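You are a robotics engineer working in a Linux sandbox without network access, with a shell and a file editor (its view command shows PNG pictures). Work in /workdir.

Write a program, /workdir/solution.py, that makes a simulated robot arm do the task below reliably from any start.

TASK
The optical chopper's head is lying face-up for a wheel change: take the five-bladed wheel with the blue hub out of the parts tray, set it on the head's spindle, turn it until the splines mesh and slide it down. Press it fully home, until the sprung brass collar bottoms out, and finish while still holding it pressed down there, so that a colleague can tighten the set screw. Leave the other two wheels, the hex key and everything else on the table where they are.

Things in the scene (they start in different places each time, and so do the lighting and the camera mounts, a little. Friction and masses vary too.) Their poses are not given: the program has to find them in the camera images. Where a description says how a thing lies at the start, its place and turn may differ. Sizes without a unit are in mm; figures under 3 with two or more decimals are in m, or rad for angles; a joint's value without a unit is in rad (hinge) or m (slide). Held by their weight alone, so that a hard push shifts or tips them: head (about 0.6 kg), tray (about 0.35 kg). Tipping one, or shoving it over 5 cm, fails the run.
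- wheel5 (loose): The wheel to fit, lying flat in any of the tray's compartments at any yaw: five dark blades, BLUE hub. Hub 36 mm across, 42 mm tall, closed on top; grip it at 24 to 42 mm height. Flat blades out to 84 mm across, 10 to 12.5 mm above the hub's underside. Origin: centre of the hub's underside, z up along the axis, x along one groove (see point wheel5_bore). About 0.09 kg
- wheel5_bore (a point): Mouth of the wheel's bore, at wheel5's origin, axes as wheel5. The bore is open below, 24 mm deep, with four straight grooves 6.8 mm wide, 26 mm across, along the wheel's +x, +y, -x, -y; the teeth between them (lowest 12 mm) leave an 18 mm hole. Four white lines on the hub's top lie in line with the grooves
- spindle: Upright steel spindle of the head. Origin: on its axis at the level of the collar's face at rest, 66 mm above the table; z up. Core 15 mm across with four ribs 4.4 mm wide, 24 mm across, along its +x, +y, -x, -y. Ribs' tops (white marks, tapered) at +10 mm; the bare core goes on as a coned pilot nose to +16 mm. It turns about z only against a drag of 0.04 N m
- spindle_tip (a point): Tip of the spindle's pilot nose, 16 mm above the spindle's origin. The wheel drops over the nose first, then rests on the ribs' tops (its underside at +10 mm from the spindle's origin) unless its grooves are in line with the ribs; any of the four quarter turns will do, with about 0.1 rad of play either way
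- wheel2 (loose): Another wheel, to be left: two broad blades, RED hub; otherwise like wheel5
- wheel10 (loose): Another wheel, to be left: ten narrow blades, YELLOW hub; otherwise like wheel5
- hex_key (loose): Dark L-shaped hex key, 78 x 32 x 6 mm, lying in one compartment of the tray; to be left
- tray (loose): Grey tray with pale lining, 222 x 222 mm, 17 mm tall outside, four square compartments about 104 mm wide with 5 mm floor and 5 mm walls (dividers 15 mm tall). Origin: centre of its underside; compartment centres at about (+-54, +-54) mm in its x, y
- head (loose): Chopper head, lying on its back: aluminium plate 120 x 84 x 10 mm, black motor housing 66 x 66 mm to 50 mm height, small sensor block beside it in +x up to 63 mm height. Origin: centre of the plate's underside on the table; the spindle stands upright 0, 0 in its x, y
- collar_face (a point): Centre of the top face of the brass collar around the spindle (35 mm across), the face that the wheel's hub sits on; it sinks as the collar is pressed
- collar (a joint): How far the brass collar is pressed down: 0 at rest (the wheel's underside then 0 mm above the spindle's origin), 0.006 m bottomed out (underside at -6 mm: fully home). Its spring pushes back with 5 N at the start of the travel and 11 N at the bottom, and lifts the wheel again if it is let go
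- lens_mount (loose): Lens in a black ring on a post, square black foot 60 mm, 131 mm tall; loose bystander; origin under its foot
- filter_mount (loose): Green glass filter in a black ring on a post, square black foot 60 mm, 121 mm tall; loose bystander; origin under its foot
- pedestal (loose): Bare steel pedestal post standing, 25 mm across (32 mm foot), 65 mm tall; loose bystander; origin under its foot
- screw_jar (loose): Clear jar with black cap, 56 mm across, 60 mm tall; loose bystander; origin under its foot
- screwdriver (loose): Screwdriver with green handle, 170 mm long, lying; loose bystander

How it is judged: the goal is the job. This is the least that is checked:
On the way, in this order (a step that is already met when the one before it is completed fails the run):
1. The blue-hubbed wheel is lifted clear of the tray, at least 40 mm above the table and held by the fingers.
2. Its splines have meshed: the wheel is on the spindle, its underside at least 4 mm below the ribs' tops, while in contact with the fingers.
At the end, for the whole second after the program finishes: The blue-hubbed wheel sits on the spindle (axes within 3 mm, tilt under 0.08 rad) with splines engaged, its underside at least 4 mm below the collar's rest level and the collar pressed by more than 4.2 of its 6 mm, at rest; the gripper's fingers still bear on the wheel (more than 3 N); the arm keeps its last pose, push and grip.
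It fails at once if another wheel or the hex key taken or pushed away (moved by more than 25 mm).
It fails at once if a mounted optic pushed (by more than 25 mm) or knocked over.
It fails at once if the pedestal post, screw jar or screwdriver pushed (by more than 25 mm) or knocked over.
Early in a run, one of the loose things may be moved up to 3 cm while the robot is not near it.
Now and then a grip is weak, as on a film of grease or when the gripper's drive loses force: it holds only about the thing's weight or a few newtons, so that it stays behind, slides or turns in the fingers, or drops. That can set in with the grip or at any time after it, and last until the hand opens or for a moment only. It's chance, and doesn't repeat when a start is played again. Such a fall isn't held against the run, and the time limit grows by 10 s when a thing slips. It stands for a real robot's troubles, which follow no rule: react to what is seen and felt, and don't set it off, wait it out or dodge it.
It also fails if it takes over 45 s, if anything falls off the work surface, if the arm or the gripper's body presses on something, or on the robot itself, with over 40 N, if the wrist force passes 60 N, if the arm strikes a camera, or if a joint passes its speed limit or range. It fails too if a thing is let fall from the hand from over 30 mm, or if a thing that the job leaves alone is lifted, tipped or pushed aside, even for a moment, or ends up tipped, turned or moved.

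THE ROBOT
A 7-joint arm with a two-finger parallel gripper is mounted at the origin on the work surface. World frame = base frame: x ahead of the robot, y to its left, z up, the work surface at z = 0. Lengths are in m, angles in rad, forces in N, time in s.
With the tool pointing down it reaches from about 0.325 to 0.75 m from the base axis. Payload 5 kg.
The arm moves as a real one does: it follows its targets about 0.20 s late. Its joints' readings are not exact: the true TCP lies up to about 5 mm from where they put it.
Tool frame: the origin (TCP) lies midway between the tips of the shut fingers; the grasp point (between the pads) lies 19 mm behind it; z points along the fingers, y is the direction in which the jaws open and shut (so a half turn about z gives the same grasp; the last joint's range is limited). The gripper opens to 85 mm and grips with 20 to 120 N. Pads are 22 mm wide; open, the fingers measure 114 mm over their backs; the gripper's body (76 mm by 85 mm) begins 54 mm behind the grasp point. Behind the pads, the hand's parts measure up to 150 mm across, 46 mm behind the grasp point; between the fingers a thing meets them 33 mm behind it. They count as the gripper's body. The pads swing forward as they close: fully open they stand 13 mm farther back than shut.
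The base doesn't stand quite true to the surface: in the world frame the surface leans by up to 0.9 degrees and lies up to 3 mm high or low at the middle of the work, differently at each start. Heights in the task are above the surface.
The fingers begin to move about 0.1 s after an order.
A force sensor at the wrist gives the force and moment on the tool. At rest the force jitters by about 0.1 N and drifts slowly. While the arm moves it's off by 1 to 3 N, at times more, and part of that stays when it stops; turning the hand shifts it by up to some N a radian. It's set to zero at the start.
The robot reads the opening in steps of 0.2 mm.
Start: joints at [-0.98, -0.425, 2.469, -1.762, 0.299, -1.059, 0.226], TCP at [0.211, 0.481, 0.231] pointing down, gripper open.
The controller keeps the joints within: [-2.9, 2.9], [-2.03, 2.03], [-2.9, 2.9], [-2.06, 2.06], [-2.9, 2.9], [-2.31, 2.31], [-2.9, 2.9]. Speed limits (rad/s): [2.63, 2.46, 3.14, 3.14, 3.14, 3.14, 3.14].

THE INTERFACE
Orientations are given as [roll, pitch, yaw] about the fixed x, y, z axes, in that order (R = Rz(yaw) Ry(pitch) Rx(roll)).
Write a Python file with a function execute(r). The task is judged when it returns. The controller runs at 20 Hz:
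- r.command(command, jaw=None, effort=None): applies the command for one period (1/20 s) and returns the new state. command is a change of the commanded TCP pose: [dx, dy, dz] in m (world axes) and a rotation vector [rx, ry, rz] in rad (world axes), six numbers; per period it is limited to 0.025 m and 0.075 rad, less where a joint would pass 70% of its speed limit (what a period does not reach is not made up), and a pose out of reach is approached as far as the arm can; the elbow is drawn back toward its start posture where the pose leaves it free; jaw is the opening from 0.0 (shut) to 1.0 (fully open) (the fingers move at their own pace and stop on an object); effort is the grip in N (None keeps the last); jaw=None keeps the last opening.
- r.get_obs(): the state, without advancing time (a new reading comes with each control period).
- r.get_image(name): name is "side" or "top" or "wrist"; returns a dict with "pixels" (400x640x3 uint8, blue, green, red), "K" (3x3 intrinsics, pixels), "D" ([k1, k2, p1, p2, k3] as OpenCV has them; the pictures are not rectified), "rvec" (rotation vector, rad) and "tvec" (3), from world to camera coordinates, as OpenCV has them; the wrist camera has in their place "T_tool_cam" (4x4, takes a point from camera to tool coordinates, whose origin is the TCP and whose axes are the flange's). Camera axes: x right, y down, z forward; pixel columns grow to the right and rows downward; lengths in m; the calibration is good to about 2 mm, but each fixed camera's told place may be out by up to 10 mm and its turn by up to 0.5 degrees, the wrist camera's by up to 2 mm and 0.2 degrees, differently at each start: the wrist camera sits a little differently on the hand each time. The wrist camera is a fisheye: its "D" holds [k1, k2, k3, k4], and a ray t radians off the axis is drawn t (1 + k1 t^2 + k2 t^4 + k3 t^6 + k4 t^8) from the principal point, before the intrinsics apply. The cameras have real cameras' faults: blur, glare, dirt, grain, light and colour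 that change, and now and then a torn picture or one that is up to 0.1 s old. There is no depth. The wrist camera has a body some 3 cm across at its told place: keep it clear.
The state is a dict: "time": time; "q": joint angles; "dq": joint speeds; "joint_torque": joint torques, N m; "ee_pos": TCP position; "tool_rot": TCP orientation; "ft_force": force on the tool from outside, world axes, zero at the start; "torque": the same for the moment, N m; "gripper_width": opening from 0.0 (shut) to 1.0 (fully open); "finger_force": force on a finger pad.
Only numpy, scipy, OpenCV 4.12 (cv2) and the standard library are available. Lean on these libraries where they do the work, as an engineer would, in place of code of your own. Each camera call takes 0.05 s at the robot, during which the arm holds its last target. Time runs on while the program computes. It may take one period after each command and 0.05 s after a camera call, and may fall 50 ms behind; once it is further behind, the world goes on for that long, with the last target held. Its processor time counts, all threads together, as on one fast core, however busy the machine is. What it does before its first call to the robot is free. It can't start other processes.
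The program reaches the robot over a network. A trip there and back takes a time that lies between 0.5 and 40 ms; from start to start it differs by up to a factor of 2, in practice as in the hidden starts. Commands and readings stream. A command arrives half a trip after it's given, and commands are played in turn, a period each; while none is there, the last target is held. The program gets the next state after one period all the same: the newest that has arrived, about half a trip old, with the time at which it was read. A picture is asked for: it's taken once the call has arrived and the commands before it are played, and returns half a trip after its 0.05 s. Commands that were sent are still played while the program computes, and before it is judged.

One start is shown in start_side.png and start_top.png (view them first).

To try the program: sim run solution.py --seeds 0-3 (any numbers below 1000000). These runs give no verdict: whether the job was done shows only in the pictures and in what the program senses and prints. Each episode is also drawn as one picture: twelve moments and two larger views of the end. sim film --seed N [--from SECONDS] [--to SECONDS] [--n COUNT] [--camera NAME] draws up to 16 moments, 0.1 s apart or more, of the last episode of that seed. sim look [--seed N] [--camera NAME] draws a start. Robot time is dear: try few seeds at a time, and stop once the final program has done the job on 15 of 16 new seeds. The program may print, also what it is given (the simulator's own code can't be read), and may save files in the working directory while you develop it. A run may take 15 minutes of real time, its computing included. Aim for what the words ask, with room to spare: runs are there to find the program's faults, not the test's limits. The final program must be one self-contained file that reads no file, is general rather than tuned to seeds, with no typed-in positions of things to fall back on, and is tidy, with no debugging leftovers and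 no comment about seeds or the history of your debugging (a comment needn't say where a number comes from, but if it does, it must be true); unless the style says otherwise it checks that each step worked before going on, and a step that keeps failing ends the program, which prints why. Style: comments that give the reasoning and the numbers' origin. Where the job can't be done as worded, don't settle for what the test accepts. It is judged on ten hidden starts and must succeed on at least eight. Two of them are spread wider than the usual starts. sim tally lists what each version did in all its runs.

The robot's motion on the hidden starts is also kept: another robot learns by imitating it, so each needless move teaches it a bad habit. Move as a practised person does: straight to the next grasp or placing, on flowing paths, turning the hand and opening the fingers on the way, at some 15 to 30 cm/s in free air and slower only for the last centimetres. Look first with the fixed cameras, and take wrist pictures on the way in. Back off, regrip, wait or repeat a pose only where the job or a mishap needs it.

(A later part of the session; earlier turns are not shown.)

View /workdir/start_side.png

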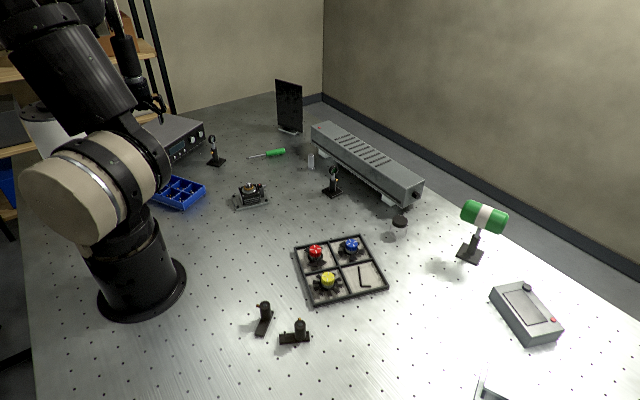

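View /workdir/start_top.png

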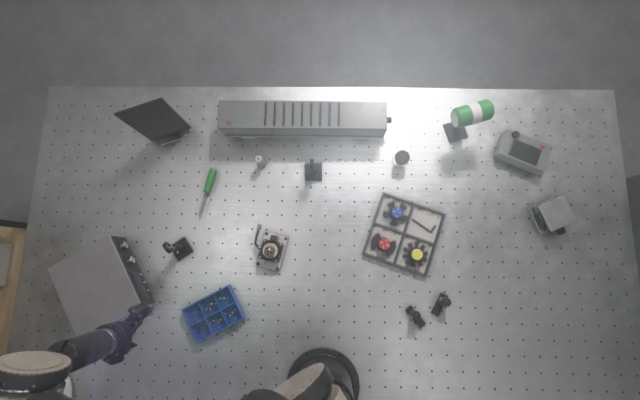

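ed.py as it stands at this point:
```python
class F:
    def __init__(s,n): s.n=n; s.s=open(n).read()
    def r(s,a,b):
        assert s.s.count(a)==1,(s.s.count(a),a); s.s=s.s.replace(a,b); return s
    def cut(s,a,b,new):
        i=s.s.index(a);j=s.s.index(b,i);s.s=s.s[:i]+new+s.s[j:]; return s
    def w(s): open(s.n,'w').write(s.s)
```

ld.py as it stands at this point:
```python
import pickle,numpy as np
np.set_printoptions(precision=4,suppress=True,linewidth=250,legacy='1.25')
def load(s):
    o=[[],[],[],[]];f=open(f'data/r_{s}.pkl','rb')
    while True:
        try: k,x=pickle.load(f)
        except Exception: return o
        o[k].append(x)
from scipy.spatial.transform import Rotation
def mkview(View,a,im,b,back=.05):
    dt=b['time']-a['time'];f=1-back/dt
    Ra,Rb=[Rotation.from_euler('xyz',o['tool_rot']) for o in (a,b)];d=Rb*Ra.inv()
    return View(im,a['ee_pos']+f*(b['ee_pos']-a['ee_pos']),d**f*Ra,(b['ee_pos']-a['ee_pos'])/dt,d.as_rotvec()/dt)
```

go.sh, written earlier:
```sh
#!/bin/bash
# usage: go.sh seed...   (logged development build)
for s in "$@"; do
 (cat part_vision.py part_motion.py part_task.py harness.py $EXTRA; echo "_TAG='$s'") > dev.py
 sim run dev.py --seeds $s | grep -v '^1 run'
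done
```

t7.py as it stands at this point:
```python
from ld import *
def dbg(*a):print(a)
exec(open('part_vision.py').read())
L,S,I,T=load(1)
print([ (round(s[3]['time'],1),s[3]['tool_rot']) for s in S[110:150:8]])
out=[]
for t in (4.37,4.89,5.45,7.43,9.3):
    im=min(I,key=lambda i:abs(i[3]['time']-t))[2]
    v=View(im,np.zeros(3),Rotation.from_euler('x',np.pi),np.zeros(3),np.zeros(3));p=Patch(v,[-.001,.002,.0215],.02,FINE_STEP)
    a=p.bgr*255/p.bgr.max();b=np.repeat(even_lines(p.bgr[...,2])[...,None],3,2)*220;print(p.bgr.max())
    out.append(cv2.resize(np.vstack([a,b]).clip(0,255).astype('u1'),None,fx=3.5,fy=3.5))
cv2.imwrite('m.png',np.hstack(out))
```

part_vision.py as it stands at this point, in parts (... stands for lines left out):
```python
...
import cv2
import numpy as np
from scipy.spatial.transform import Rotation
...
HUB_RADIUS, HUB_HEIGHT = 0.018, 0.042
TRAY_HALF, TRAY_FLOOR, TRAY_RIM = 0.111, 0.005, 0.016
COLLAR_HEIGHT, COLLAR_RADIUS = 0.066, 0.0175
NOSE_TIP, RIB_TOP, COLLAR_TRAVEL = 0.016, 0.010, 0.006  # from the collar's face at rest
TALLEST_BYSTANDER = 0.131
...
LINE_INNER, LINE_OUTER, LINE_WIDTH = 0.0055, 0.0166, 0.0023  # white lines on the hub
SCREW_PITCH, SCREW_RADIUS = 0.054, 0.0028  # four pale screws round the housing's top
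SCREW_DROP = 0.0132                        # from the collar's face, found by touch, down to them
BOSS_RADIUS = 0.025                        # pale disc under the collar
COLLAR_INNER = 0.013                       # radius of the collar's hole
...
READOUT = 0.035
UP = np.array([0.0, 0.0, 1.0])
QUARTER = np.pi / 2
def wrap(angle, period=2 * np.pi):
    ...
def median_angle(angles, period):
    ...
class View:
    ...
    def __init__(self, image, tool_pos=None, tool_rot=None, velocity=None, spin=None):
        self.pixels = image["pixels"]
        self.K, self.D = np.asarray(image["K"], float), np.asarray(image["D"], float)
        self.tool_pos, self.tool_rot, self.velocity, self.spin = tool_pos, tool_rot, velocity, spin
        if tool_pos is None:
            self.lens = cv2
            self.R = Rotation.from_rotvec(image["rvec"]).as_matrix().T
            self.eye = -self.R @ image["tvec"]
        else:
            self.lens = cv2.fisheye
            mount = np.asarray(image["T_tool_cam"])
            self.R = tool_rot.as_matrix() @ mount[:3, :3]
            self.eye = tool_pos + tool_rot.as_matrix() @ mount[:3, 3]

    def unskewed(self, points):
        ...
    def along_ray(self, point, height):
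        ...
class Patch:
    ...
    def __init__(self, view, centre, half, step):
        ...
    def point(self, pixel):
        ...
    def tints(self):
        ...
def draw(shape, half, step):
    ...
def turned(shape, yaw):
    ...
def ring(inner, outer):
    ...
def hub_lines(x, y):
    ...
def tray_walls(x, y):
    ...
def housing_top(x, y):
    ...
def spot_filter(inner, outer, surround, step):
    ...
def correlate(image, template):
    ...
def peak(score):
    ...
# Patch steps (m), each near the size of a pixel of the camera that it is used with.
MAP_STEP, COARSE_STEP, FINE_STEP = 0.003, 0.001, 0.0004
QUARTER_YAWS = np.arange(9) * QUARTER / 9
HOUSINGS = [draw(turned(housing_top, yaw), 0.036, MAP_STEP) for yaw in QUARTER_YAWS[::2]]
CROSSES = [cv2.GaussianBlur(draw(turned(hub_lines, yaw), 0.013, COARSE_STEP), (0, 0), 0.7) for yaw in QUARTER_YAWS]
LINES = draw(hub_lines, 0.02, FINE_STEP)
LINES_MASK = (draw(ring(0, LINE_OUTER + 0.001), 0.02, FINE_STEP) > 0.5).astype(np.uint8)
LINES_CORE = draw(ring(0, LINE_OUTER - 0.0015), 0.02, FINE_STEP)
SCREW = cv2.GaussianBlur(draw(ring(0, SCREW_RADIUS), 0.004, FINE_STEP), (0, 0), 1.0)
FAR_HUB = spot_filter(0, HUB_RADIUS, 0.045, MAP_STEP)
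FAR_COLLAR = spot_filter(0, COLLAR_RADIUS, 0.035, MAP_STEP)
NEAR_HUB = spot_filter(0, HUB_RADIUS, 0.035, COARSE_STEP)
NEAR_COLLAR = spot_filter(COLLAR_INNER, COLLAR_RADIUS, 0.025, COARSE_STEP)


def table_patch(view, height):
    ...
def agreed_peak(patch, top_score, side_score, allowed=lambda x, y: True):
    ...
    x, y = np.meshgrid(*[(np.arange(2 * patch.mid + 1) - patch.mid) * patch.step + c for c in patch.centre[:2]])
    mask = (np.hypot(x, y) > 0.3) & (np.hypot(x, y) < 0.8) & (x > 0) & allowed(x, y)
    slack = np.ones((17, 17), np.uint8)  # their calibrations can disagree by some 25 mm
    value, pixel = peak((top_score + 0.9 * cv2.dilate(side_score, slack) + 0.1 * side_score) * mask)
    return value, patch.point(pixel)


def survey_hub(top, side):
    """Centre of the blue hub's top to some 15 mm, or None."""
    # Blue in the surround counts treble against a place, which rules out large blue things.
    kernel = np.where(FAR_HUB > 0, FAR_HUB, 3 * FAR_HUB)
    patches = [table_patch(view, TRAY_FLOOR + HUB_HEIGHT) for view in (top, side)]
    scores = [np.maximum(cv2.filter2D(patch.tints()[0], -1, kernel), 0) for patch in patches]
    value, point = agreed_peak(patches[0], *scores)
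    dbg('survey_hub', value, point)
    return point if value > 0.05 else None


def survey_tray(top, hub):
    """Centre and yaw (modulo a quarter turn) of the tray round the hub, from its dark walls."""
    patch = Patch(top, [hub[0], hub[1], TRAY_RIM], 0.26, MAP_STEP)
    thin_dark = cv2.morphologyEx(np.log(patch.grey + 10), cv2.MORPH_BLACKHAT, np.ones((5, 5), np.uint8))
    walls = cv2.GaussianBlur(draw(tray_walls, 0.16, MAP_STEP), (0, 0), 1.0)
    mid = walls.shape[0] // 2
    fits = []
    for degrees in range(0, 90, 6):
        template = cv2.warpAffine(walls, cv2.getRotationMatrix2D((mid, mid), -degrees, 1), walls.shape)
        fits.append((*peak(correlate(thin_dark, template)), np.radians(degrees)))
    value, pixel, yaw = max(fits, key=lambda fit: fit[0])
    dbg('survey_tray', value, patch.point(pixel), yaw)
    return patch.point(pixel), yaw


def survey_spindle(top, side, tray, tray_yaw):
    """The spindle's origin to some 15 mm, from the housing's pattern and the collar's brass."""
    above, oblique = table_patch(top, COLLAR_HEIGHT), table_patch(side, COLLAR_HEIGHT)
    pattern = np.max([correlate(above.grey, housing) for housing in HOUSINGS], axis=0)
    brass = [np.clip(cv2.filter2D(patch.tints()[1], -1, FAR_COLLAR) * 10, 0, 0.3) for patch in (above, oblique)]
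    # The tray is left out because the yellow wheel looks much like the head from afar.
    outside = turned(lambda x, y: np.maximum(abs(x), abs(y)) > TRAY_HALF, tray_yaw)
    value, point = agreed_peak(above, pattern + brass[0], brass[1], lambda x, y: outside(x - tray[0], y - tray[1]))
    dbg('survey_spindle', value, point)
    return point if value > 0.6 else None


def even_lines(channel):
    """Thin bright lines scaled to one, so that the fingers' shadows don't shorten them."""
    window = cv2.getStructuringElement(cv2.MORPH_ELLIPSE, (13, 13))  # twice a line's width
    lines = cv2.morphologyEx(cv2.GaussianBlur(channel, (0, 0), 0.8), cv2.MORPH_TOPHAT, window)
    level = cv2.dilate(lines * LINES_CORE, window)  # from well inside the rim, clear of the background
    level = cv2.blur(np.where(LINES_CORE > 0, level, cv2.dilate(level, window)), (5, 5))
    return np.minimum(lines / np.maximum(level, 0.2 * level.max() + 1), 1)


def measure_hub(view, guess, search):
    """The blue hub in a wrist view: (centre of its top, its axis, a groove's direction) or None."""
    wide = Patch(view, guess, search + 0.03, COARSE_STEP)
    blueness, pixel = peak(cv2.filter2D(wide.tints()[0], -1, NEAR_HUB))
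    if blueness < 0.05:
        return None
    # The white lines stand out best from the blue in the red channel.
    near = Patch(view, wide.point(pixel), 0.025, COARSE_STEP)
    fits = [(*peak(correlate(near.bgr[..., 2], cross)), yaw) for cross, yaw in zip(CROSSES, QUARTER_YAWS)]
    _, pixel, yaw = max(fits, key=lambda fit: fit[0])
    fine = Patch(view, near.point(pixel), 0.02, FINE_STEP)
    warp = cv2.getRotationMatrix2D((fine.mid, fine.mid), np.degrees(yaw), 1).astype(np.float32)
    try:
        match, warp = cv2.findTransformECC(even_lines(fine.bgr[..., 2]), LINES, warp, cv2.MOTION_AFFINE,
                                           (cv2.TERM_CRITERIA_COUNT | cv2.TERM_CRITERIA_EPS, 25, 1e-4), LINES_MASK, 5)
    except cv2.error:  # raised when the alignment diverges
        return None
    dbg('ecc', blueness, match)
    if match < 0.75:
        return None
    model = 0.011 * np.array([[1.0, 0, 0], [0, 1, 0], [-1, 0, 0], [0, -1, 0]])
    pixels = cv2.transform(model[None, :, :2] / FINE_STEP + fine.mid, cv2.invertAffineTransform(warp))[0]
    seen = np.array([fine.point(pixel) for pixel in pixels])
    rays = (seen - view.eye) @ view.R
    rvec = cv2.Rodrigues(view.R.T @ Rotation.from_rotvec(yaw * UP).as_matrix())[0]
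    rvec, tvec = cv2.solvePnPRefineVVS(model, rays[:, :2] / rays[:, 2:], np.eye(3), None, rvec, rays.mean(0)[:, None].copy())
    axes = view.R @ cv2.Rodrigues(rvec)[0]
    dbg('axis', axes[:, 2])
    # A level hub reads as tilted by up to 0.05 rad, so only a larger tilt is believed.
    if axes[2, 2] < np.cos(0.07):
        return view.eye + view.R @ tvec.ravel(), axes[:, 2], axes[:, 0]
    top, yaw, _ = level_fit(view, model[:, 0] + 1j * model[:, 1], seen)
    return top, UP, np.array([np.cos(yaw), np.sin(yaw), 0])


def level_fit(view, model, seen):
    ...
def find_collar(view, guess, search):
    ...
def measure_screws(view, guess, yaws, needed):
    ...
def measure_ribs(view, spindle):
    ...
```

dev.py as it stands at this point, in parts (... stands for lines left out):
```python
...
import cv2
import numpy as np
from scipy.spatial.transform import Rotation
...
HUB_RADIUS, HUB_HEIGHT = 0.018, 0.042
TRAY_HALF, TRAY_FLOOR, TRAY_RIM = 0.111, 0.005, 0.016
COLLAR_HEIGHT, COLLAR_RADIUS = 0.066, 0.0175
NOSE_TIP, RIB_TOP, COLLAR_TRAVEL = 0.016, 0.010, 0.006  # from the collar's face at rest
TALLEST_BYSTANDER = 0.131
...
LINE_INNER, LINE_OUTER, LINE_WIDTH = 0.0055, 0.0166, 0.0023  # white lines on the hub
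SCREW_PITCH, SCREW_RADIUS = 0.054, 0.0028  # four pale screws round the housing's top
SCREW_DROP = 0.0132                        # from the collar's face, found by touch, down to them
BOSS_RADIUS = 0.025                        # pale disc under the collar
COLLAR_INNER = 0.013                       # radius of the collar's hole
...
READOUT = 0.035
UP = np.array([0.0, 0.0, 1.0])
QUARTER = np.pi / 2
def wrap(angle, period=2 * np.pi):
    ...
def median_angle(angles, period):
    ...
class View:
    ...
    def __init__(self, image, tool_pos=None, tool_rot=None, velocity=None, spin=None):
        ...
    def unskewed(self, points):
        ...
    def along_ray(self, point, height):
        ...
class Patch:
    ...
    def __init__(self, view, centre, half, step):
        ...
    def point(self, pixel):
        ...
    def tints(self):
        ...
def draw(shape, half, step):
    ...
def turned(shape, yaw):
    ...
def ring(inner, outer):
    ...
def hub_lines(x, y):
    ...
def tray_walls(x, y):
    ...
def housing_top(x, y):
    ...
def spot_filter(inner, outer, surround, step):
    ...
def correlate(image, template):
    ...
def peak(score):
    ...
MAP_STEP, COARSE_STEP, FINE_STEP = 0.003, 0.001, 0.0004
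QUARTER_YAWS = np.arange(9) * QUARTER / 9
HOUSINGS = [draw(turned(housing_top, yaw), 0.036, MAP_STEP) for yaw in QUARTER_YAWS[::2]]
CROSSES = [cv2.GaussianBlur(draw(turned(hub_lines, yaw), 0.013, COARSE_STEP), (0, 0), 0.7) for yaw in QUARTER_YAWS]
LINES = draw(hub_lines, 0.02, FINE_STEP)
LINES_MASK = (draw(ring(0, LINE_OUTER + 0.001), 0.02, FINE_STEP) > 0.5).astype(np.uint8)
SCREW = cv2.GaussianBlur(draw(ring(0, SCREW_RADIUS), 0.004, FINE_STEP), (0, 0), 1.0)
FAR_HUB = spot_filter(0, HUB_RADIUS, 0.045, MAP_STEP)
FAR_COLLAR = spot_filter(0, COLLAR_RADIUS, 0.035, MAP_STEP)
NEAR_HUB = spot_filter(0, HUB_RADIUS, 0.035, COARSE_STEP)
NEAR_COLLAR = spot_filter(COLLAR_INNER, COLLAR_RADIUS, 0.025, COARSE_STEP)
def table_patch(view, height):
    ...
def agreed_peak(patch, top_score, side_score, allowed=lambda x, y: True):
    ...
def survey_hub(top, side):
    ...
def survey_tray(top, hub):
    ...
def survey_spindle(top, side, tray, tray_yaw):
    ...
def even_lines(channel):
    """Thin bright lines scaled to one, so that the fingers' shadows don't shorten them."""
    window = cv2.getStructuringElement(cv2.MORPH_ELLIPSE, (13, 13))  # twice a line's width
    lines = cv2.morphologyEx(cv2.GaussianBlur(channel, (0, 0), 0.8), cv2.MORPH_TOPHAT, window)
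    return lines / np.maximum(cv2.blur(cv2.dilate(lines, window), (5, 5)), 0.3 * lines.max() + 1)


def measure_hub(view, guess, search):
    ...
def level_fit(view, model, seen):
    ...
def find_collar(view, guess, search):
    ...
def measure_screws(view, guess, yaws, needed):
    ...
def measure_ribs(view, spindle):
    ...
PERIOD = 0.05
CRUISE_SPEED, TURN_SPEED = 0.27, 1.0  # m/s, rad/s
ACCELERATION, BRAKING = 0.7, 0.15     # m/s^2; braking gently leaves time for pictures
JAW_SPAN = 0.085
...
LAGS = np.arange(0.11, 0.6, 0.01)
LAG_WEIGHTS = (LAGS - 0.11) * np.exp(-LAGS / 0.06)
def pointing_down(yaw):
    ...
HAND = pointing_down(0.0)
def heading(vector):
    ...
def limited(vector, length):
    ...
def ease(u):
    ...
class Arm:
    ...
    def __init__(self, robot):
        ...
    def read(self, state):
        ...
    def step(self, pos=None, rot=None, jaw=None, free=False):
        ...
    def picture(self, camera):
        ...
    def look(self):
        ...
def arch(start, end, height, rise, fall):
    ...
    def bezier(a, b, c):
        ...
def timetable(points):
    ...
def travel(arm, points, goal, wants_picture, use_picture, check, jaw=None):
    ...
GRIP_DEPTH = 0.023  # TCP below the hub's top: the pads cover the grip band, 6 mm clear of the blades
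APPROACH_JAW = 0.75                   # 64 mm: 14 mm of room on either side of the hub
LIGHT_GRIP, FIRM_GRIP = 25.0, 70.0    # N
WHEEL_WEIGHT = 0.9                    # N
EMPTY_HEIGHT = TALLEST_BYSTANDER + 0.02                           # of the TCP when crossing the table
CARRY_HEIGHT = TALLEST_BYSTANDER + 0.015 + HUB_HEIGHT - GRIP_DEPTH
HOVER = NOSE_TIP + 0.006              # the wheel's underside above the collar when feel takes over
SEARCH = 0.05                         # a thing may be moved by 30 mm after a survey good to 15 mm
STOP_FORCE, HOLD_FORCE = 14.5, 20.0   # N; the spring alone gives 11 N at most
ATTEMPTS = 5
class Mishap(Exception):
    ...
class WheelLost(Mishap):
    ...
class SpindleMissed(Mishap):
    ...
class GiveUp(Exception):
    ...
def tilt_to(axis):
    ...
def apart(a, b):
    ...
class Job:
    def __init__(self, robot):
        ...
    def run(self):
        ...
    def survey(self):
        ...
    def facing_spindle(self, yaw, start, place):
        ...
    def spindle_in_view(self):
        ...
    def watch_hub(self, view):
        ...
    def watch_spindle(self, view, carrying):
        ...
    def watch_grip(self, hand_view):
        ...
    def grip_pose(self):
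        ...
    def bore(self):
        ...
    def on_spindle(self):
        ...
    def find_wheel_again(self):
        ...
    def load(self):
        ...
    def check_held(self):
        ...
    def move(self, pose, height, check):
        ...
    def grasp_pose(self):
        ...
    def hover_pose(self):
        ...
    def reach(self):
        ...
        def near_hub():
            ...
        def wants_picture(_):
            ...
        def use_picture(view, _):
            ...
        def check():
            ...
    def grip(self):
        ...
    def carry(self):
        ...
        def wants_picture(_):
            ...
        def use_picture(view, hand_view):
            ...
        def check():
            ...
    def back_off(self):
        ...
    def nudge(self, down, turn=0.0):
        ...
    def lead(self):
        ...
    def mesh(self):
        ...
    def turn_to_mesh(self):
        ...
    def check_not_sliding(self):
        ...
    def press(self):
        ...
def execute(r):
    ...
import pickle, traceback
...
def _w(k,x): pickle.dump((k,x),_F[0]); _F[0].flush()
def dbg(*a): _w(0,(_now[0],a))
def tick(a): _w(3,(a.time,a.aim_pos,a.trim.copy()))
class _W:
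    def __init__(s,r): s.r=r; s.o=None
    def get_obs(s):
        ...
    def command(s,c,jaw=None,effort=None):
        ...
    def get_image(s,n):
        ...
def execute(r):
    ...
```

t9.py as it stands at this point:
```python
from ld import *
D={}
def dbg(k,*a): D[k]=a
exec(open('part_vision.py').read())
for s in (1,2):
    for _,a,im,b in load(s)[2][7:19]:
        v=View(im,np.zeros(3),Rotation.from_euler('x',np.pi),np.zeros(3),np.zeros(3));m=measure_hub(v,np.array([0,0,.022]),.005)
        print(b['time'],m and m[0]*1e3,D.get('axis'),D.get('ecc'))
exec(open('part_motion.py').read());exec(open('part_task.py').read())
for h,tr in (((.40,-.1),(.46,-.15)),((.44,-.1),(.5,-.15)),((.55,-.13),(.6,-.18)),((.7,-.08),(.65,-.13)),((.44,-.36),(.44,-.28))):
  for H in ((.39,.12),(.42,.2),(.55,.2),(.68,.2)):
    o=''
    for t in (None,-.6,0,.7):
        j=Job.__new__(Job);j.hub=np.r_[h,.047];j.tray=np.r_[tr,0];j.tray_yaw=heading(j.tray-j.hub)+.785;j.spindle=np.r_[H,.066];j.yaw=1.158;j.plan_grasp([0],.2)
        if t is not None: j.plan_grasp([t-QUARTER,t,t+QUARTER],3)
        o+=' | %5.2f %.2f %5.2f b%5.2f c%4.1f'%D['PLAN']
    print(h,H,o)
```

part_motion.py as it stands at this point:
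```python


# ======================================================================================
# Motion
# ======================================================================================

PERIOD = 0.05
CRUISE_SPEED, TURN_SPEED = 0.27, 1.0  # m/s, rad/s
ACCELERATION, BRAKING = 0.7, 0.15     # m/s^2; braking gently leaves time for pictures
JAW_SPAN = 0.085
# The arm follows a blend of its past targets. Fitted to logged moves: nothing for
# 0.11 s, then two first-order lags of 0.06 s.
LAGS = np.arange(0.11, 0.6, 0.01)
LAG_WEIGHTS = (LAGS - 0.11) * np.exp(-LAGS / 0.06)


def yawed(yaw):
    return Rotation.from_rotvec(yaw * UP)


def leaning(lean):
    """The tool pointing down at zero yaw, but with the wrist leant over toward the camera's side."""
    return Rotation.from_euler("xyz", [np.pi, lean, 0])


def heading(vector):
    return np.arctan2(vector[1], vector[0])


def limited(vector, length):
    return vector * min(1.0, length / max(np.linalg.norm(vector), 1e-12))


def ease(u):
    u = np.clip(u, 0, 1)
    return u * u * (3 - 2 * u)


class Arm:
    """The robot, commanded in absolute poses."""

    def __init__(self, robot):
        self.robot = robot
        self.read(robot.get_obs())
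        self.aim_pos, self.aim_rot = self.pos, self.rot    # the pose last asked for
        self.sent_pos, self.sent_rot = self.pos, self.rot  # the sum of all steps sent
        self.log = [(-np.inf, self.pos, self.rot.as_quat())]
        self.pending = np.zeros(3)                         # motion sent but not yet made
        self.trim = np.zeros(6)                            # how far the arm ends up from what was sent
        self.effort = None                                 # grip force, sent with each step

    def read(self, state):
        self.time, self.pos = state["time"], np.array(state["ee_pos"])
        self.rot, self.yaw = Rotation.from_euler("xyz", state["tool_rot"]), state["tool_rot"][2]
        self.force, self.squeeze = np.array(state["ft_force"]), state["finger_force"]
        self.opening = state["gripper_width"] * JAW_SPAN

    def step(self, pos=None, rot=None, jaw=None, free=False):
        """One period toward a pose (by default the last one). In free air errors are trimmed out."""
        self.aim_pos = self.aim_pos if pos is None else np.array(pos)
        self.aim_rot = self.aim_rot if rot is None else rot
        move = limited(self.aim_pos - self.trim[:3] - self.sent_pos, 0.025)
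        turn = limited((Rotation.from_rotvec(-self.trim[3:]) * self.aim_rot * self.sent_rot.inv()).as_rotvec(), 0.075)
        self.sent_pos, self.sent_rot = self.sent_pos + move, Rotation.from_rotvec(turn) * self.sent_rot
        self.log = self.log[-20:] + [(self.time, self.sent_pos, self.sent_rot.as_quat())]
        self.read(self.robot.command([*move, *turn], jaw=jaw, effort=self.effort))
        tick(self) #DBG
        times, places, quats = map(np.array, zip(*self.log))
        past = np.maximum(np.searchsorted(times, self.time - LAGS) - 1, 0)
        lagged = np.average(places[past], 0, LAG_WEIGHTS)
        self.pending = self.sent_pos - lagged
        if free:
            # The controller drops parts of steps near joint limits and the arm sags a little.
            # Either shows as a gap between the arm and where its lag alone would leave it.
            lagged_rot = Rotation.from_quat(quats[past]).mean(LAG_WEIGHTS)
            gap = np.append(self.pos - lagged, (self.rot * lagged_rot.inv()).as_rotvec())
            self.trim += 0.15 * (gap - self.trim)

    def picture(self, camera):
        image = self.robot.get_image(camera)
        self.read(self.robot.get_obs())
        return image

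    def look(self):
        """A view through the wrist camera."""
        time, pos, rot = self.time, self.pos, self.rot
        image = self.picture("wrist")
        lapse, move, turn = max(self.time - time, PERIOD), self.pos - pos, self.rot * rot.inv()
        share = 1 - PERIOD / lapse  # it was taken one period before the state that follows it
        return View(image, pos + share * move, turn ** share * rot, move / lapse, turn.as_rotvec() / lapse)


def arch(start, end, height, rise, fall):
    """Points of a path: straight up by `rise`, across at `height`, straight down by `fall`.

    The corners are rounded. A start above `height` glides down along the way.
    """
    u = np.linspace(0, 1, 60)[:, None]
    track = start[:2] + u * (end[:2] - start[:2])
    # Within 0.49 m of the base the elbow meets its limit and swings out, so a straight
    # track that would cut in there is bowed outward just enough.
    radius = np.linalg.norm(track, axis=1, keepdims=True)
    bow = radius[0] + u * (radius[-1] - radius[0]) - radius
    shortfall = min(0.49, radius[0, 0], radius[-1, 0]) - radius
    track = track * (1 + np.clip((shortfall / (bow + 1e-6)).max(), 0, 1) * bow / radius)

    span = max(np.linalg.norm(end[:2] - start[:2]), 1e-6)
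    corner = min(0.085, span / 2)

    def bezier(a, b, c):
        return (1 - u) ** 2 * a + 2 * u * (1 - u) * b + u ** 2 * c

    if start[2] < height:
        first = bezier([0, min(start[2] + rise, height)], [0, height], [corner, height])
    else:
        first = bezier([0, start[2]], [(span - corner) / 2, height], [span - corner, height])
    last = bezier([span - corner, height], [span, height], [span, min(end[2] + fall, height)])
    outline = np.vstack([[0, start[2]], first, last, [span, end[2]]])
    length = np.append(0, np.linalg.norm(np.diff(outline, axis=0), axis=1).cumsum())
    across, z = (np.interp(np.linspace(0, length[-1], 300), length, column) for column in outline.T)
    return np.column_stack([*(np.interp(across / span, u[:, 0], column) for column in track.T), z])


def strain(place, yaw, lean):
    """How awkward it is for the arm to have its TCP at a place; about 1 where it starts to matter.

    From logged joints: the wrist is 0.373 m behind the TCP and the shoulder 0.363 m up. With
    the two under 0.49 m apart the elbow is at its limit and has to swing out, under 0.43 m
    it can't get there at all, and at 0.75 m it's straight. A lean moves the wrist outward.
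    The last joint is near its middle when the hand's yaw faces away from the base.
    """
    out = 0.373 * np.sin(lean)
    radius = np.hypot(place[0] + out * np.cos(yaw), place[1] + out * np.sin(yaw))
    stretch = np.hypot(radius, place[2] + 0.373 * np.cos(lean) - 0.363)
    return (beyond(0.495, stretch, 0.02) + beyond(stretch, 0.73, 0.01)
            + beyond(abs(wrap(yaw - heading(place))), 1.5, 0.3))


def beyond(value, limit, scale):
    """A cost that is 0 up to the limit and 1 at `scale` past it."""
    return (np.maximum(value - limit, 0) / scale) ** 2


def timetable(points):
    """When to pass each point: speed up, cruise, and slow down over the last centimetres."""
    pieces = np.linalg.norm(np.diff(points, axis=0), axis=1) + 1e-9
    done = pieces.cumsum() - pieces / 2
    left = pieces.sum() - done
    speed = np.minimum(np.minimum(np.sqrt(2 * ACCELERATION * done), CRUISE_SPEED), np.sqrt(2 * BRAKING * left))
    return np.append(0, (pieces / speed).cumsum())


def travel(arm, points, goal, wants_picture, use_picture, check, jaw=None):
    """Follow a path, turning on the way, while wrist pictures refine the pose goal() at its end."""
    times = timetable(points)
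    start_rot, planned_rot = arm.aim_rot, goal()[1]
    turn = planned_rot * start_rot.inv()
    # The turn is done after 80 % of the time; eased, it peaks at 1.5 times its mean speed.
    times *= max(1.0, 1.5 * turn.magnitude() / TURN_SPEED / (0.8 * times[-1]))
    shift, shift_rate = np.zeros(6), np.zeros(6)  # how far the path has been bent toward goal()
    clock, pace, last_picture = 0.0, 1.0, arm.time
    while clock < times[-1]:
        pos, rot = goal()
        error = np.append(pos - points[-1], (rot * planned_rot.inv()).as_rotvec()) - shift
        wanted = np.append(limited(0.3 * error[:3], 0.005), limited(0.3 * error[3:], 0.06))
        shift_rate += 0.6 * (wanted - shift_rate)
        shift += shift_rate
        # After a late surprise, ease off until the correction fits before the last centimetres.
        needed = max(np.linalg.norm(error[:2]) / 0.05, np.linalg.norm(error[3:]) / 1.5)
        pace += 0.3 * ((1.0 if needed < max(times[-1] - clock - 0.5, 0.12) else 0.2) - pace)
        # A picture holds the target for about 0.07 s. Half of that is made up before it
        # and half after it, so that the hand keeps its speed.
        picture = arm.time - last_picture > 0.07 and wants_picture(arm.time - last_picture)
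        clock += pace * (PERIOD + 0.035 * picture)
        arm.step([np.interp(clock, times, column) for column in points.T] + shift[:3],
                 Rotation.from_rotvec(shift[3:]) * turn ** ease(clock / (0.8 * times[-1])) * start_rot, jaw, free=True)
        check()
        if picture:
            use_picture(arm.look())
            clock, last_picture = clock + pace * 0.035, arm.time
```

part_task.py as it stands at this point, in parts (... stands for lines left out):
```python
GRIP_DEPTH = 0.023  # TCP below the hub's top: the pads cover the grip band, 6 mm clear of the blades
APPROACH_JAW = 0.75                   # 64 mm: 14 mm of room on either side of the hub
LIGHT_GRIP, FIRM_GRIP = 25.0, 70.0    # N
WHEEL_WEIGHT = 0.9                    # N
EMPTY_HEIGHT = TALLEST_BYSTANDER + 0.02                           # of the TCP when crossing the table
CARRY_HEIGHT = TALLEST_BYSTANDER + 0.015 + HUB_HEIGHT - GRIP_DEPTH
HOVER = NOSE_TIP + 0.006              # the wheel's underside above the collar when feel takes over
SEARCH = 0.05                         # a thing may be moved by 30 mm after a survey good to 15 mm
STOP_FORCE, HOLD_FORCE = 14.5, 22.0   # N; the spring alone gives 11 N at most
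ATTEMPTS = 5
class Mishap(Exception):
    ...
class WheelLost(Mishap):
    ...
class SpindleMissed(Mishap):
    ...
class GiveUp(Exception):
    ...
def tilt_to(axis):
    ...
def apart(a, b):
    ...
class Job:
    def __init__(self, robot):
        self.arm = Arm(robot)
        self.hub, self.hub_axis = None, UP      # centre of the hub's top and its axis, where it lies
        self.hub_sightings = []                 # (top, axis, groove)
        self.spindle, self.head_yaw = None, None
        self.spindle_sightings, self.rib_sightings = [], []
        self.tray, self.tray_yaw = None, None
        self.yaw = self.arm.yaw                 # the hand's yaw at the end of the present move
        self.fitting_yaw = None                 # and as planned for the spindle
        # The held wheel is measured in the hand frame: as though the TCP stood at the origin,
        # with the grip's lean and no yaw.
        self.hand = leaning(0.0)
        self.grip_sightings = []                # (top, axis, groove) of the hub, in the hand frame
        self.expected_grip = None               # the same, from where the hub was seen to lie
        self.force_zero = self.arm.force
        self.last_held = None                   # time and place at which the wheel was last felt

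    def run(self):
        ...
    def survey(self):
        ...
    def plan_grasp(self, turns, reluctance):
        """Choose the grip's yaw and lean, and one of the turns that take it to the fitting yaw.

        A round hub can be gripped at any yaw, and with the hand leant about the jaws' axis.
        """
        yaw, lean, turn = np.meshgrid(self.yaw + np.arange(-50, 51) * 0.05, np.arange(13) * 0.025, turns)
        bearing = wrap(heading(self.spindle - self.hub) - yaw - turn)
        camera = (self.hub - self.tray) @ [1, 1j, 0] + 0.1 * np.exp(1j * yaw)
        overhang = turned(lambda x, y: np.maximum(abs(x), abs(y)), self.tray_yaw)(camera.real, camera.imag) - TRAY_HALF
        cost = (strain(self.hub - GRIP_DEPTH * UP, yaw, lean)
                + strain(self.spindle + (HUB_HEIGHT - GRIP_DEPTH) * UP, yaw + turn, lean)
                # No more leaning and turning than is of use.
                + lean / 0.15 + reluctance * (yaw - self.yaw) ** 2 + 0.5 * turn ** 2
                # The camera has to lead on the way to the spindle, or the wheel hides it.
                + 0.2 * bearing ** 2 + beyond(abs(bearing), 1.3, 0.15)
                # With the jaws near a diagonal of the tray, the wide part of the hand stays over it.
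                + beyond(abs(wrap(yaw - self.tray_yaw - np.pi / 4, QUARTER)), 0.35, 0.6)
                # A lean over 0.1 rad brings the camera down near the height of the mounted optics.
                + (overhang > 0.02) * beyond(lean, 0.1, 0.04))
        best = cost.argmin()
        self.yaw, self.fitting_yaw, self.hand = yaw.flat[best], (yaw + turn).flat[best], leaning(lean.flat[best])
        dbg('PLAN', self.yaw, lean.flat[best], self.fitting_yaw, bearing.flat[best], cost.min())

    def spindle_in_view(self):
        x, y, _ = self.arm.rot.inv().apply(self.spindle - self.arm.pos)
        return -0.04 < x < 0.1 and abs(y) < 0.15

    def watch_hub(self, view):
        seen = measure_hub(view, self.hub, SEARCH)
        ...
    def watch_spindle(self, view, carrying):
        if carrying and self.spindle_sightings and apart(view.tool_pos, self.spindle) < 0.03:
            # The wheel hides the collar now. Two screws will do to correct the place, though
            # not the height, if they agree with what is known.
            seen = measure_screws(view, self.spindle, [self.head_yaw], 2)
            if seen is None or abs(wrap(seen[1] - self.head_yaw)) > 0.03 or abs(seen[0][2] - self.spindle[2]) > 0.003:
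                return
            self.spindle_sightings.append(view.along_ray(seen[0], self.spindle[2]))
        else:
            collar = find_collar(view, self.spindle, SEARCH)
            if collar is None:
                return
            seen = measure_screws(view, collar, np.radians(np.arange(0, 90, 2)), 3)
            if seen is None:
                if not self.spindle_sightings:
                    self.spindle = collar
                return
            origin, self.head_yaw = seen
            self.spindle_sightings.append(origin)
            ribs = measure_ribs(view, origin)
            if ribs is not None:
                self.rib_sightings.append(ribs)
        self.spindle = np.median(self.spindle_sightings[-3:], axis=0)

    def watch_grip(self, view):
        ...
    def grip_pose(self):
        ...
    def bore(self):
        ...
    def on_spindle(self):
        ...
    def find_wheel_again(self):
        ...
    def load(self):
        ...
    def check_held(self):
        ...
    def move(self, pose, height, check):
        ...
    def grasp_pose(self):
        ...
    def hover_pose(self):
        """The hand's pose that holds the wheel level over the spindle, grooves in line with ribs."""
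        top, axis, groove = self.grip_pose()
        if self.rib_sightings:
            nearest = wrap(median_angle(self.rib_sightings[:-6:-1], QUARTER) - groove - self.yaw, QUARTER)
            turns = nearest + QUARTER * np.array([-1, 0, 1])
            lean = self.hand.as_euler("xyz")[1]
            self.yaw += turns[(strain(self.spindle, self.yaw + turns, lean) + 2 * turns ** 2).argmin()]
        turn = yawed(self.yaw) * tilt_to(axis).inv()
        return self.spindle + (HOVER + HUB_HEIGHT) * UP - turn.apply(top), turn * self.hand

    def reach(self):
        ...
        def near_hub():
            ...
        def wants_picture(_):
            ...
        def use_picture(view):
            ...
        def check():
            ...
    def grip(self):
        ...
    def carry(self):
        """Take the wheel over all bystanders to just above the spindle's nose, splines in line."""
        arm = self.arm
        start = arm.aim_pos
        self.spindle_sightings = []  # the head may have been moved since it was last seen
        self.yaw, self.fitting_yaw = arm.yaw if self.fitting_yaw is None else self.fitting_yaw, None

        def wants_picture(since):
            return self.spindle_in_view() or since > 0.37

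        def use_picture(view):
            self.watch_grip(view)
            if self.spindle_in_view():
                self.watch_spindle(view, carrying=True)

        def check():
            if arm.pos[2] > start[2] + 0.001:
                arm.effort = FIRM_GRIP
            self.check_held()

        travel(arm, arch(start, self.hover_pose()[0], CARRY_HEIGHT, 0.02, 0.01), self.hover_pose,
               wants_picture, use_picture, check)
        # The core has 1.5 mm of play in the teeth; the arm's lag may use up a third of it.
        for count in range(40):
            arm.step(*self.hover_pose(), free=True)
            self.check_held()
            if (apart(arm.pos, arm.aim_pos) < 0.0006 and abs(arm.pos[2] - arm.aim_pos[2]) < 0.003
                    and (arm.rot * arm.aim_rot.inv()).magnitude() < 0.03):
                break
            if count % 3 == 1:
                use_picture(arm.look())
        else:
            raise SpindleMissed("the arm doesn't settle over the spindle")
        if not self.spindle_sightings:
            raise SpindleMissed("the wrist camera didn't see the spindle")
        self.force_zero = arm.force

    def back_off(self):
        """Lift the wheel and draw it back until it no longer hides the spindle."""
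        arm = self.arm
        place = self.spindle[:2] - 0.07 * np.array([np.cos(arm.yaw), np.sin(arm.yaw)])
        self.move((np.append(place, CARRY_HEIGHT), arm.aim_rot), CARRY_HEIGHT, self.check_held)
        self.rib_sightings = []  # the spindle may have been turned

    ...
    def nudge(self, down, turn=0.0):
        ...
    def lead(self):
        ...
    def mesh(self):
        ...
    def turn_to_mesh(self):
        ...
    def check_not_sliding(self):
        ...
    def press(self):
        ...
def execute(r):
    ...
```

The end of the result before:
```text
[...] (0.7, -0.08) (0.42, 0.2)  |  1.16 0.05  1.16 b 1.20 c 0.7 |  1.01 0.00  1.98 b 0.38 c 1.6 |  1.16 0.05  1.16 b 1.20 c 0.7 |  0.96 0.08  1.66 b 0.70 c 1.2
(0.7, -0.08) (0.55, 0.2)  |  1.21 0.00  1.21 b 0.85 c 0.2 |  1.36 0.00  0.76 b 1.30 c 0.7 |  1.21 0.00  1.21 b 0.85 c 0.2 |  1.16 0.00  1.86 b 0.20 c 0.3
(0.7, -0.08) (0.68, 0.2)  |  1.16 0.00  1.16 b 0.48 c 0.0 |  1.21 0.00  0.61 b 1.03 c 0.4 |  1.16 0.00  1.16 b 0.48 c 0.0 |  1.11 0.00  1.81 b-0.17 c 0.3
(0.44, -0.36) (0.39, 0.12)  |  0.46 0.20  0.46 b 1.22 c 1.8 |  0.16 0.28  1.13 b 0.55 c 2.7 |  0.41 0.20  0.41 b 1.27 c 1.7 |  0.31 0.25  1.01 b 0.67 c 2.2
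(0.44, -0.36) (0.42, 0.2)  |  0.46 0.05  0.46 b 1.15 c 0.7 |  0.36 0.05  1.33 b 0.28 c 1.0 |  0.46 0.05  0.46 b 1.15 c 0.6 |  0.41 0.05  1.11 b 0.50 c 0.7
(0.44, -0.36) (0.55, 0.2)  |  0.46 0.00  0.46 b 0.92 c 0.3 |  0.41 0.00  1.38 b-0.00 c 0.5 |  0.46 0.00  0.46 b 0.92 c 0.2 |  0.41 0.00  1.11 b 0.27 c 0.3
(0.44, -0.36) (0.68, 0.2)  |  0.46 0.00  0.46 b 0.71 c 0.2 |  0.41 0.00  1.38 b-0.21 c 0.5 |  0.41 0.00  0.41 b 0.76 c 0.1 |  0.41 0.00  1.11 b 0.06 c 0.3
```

```bash
cd /workdir; python3 - <<'E'
from ed import F
f=F('part_vision.py')
f.cut("    level = cv2.dilate(lines * LINES_CORE","\n\ndef measure_hub","    return lines / np.maximum(cv2.blur(cv2.dilate(lines, window), (5, 5)), 0.3 * lines.max() + 1)\n")
f.cut("LINES_CORE =","SCREW = cv2","")
f.r('self.pixels = image["pixels"]','self.image, self.pixels = image, image["pixels"]')
f.w()
f=F('part_motion.py')
f.r("def strain(place, yaw, lean):","def strain(place, yaw, lean, turn=0.0):")
f.r("""    The last joint is near""","""    An anticlockwise turn of the hand on the way sends the elbow to the side where joint 3's
    limit blocks that swing, so being close counts for much more after one.
    The last joint is near""")
f.r("return (beyond(0.495, stretch, 0.02) + beyond","return (beyond(0.495, stretch, 0.02) * (1 + 25 * np.maximum(turn - 0.2, 0)) + beyond")
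f.w()
f=F('part_task.py')
f.r("yaw + turn, lean)","yaw + turn, lean, turn)")
f.cut("            lean = self.hand.as_euler","        turn = yawed(self.yaw) * tilt","""            yaws = self.yaw + turns
            awkward = strain(self.home(), yaws, self.hand.as_euler("xyz")[1], yaws - self.lifting_yaw)
            self.yaw = yaws[(awkward + 2 * turns ** 2).argmin()]
""")
f.r("strain(self.spindle + (HUB_HEIGHT - GRIP_DEPTH) * UP,","strain(self.home(),")
f.r("    def spindle_in_view",'''    def home(self):
        """About where the TCP will be when the wheel is home."""
        return self.spindle + (HUB_HEIGHT - GRIP_DEPTH - COLLAR_TRAVEL) * UP

    def spindle_in_view''')
f.r("        self.fitting_yaw = None                 # and as planned for the spindle\n","        self.fitting_yaw = None                 # as planned for the spindle\n        self.lifting_yaw = None                 # and as it was when the carry began\n")
f.r("self.yaw, self.fitting_yaw = arm.yaw if self.fitting_yaw is None else self.fitting_yaw, None","self.yaw, self.lifting_yaw = self.fitting_yaw, arm.yaw")
f.r("""        else:
            raise SpindleMissed("the arm doesn't settle""","""        else:
            self.fitting_yaw = self.yaw - QUARTER  # a clockwise turn frees a blocked elbow (see strain)
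            raise SpindleMissed("the arm doesn't settle""")
f.r("""        if not self.spindle_sightings:
            raise SpindleMissed""","""        self.fitting_yaw = self.yaw
        if not self.spindle_sightings:
            raise SpindleMissed""")
f.cut("        place = self.spindle[:2] - 0.07","        self.rib_sightings = []  #",'''        ways = self.fitting_yaw + np.array([0.0, 1.0, -1.0])
        places = [np.append(self.spindle[:2] - 0.07 * np.array([np.cos(way), np.sin(way)]), CARRY_HEIGHT) for way in ways]
        place = min(places, key=lambda place: strain(place, arm.yaw, 0.0))
        self.move((place, arm.aim_rot), CARRY_HEIGHT, self.check_held)
''')
f.w()
E
cat > summ.py <<'E'
from ld import *
import sys
for s in sys.argv[1:]:
    L,S,I,T=load(s);g=lambda k:[(t,*a[1:]) for t,a in L if a[0]==k]
    print('==',s,[(round(x[1],2),x[2][:2]) for k in('survey_hub','survey_tray','survey_spindle') for x in g(k)],'plan',[np.round(x,2) for x in g('PLAN')])
    H=[x[1] for x in g('HAND')];ok=[h for h in H if h];sc=[x for x in g('screws') if len(x)>2]
    print('  hub %d/%d'%(sum(x[3] is not None for x in g('HUB')),len(g('HUB'))),'hand z',[h and round(h[0][2],1) for h in H],'ribs',[(round(x[1],1),x[2]) for x in g('ribs')],'rings',[round(x[1],2) for x in g('ring')])
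    print('  screws',[(round(x[0],1),(x[3]-sc[-1][3]).round(1)) for x in sc])
    Fe=g('FEEL')
    if Fe:
        h=np.array([x[1][2] for x in Fe]);F=np.array([x[3] for x in Fe]);c=np.where((h<4)&(F[:,2]>3))[0]
        print('  feel t %.1f-%.1f'%(Fe[0][0],Fe[-1][0]),'entry Fz %.1f Fxy %.1f'%(F[h>3,2].max(),np.linalg.norm(F[h>3,:2],axis=1).max()),'collar',h[c[:1]],'end',Fe[-1][1].round(1),'peak %.0f'%F[:,2].max(),F[-1].round(1),'twist',g('TWIST'))
    Q=np.array([x[3]['q'] for x in S]);print('  qmin',Q.min(0).round(2),'qmax',Q.max(0).round(2))
E
./go.sh 1 0 3 11 | grep -v drawn; python3 summ.py 1 0 3 11
```

```text
seed 1: ran (14.27 s, 0.12 s of it while the program computed)
  peaks (forces smoothed over 0.04 s; joint_speed as a share of its limit): {'wrist_N': 21.97, 'joint_speed': 0.31}
  printed:
    The wheel is home, held down with 23 N.
    after [-2.8  0.7 22.2] 80.15 73; after [-2.8  0.7 22.2] 80.15 73; after [-2.9  0.8 22.1] 80.15 73; 
seed 0: ran (16.91 s, 0.14 s of it while the program computed)
  peaks (forces smoothed over 0.04 s; joint_speed as a share of its limit): {'wrist_N': 18.34, 'joint_speed': 0.37}
  printed:
    The wheel is home, held down with 18 N.
    after [-1.2 -3.1 16.9] 85.66 71; after [-1.4 -3.  17.4] 85.64 71; after [-1.6 -3.1 17.4] 85.64 71; 
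seed 3: ran (14.46 s, 0.12 s of it while the program computed)
  peaks (forces smoothed over 0.04 s; joint_speed as a share of its limit): {'wrist_N': 22.75, 'joint_speed': 0.25}
  printed:
    The wheel is home, held down with 20 N.
    after [-3.7  3.5 18.7] 76.28 73; after [-4.1  3.6 19.9] 76.27 73; after [-4.6  3.8 20.9] 76.25 73; 
seed 11: ran (15.19 s, 0.14 s of it while the program computed)
  peaks (forces smoothed over 0.04 s; joint_speed as a share of its limit): {'wrist_N': 21.93, 'joint_speed': 0.3}
  printed:
    The wheel is home, held down with 22 N.
    after [-2.   0.7 22.3] 72.42 73; after [-1.8  0.7 22.3] 72.41 73; after [-2.   0.7 22.2] 72.42 73; 
== 1 [(0.44, array([ 0.555, -0.129])), (0.6, array([ 0.615, -0.177])), (1.06, array([0.393, 0.222]))] plan [array([0.13, 1.11, 0.1 , 1.11, 0.9 , 0.88]), array([3.27, 1.16, 0.1 , 0.77, 1.24, 1.06])]
  hub 6/7 hand z [25.5, 22.3, 22.9, 22.9, 22.9, 23.6, 23.4, 23.7, 23.3, 23.2, 23.3, 23.4] ribs [(0.8, 86), (0.4, 88), (0.7, 88)] rings [0.12, 0.12, 0.06, 0.1, 0.1]
  screws [(2.2, array([-22.2,   9.5,   3.2])), (7.0, array([0.2, 1.3, 2.8])), (7.2, array([0.2, 0.2, 1.8])), (7.4, array([0., 0., 0.]))]
  feel t 8.1-11.9 entry Fz 3.0 Fxy 1.4 collar [-0.6246] end [-0.3  0.6 -6.6] peak 23 [-1.8  1.  22.8] twist []
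  qmin [-2.61 -0.89  2.37 -1.96  0.28 -1.06 -1.15] qmax [-0.98 -0.41  2.76 -1.66  0.59 -0.71  0.23]
== 0 [(0.51, array([ 0.447, -0.357])), (0.56, array([ 0.441, -0.282])), (0.94, array([0.573, 0.318]))] plan [array([0.12, 0.51, 0.  , 0.51, 0.88, 0.27])]
  hub 6/7 hand z [21.7, 19.5, 20.4, 21.0, 19.9, 20.5, 20.6, 20.3, 19.4, 19.8, 20.4, 20.3, 20.4, 20.6] ribs [(0.2, 58), (0.7, 61), (1.0, 61)] rings [0.09, 0.1, 0.11]
  screws [(8.6, array([-0.5,  0.8, -1. ])), (8.8, array([-0.6,  0.5, -0.7])), (9.1, array([-0.5,  0.3, -0.1])), (9.3, array([-0.1,  0.2,  1. ])), (9.5, array([-0.1,  0.2,  0.8])), (9.7, array([0., 0., 0.]))]
  feel t 9.9-14.5 entry Fz 2.3 Fxy 1.8 collar [-0.6551] end [ 0.3  0.3 -6.3] peak 18 [-3.2 -2.5 18.1] twist []
  qmin [-2.9  -1.26  1.9  -1.96  0.3  -1.22 -1.73] qmax [-0.98 -0.4   2.67 -1.34  1.26 -0.84  0.23]
== 3 [(0.33, array([ 0.411, -0.222])), (0.54, array([ 0.465, -0.165])), (1.07, array([0.504, 0.147]))] plan [array([0.12, 0.46, 0.1 , 0.46, 0.87, 0.96]), array([3.53, 0.36, 0.1 , 1.25, 0.01, 1.19])]
  hub 6/7 hand z [22.1, 20.7, 20.9, 22.8, 23.1, 22.5, 22.9, 22.4, 21.8, 22.0] ribs [(0.6, 56), (0.4, 66), (1.0, 65)] rings [0.1, 0.12, 0.12, 0.13, 0.13]
  screws [(2.3, array([-0.7, -0.2, -0.9])), (7.2, array([-0.2,  0.1, -0.7])), (7.4, array([-0.1,  0.1, -0.4])), (7.6, array([0., 0., 0.]))]
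  feel t 8.3-12.1 entry Fz 4.1 Fxy 2.6 collar [0.1395] end [ 0.1  0.5 -5.9] peak 19 [-3.3  3.3 19.4] twist []
  qmin [-2.71 -0.79  2.47 -2.03  0.25 -1.06 -0.91] qmax [-0.98 -0.42  2.73 -1.74  0.53 -0.54  0.23]
== 11 [(0.31, array([ 0.453, -0.192])), (0.63, array([ 0.459, -0.267])), (1.3, array([0.408, 0.132]))] plan [array([0.12, 0.51, 0.12, 0.51, 1.2 , 2.  ]), array([3.46, 0.66, 0.1 , 0.41, 1.29, 1.56])]
  hub 6/7 hand z [23.8, 22.4, 22.7, 22.7, 22.2, 21.9, 22.2, 21.3, 21.2, 21.1, 20.8, 20.8, 20.9, 21.2, 21.2] ribs [(0.3, 41), (0.5, 41)] rings [0.09, 0.08, 0.09, 0.1, 0.08]
  screws [(2.5, array([  9.2, -23.7,   2.3])), (7.1, array([ 0. , -0.2,  0.8])), (7.5, array([-0.4,  0.1, -0.1])), (7.7, array([-0.3,  0. , -0.1])), (8.0, array([-0.4,  0. , -0.4])), (8.1, array([-0.2, -0. , -0.1])), (8.3, array([-0., -0.,  0.])), (8.6, array([0., 0., 0.]))]
  feel t 8.7-12.8 entry Fz 5.7 Fxy 2.5 collar [-2.2849] end [-0.2 -0.1 -8.7] peak 22 [-0.7  0.2 22.5] twist []
  qmin [-2.68 -0.8   2.33 -2.03  0.3  -1.06 -0.86] qmax [-0.98 -0.43  2.76 -1.76  0.68 -0.58  0.23]
```

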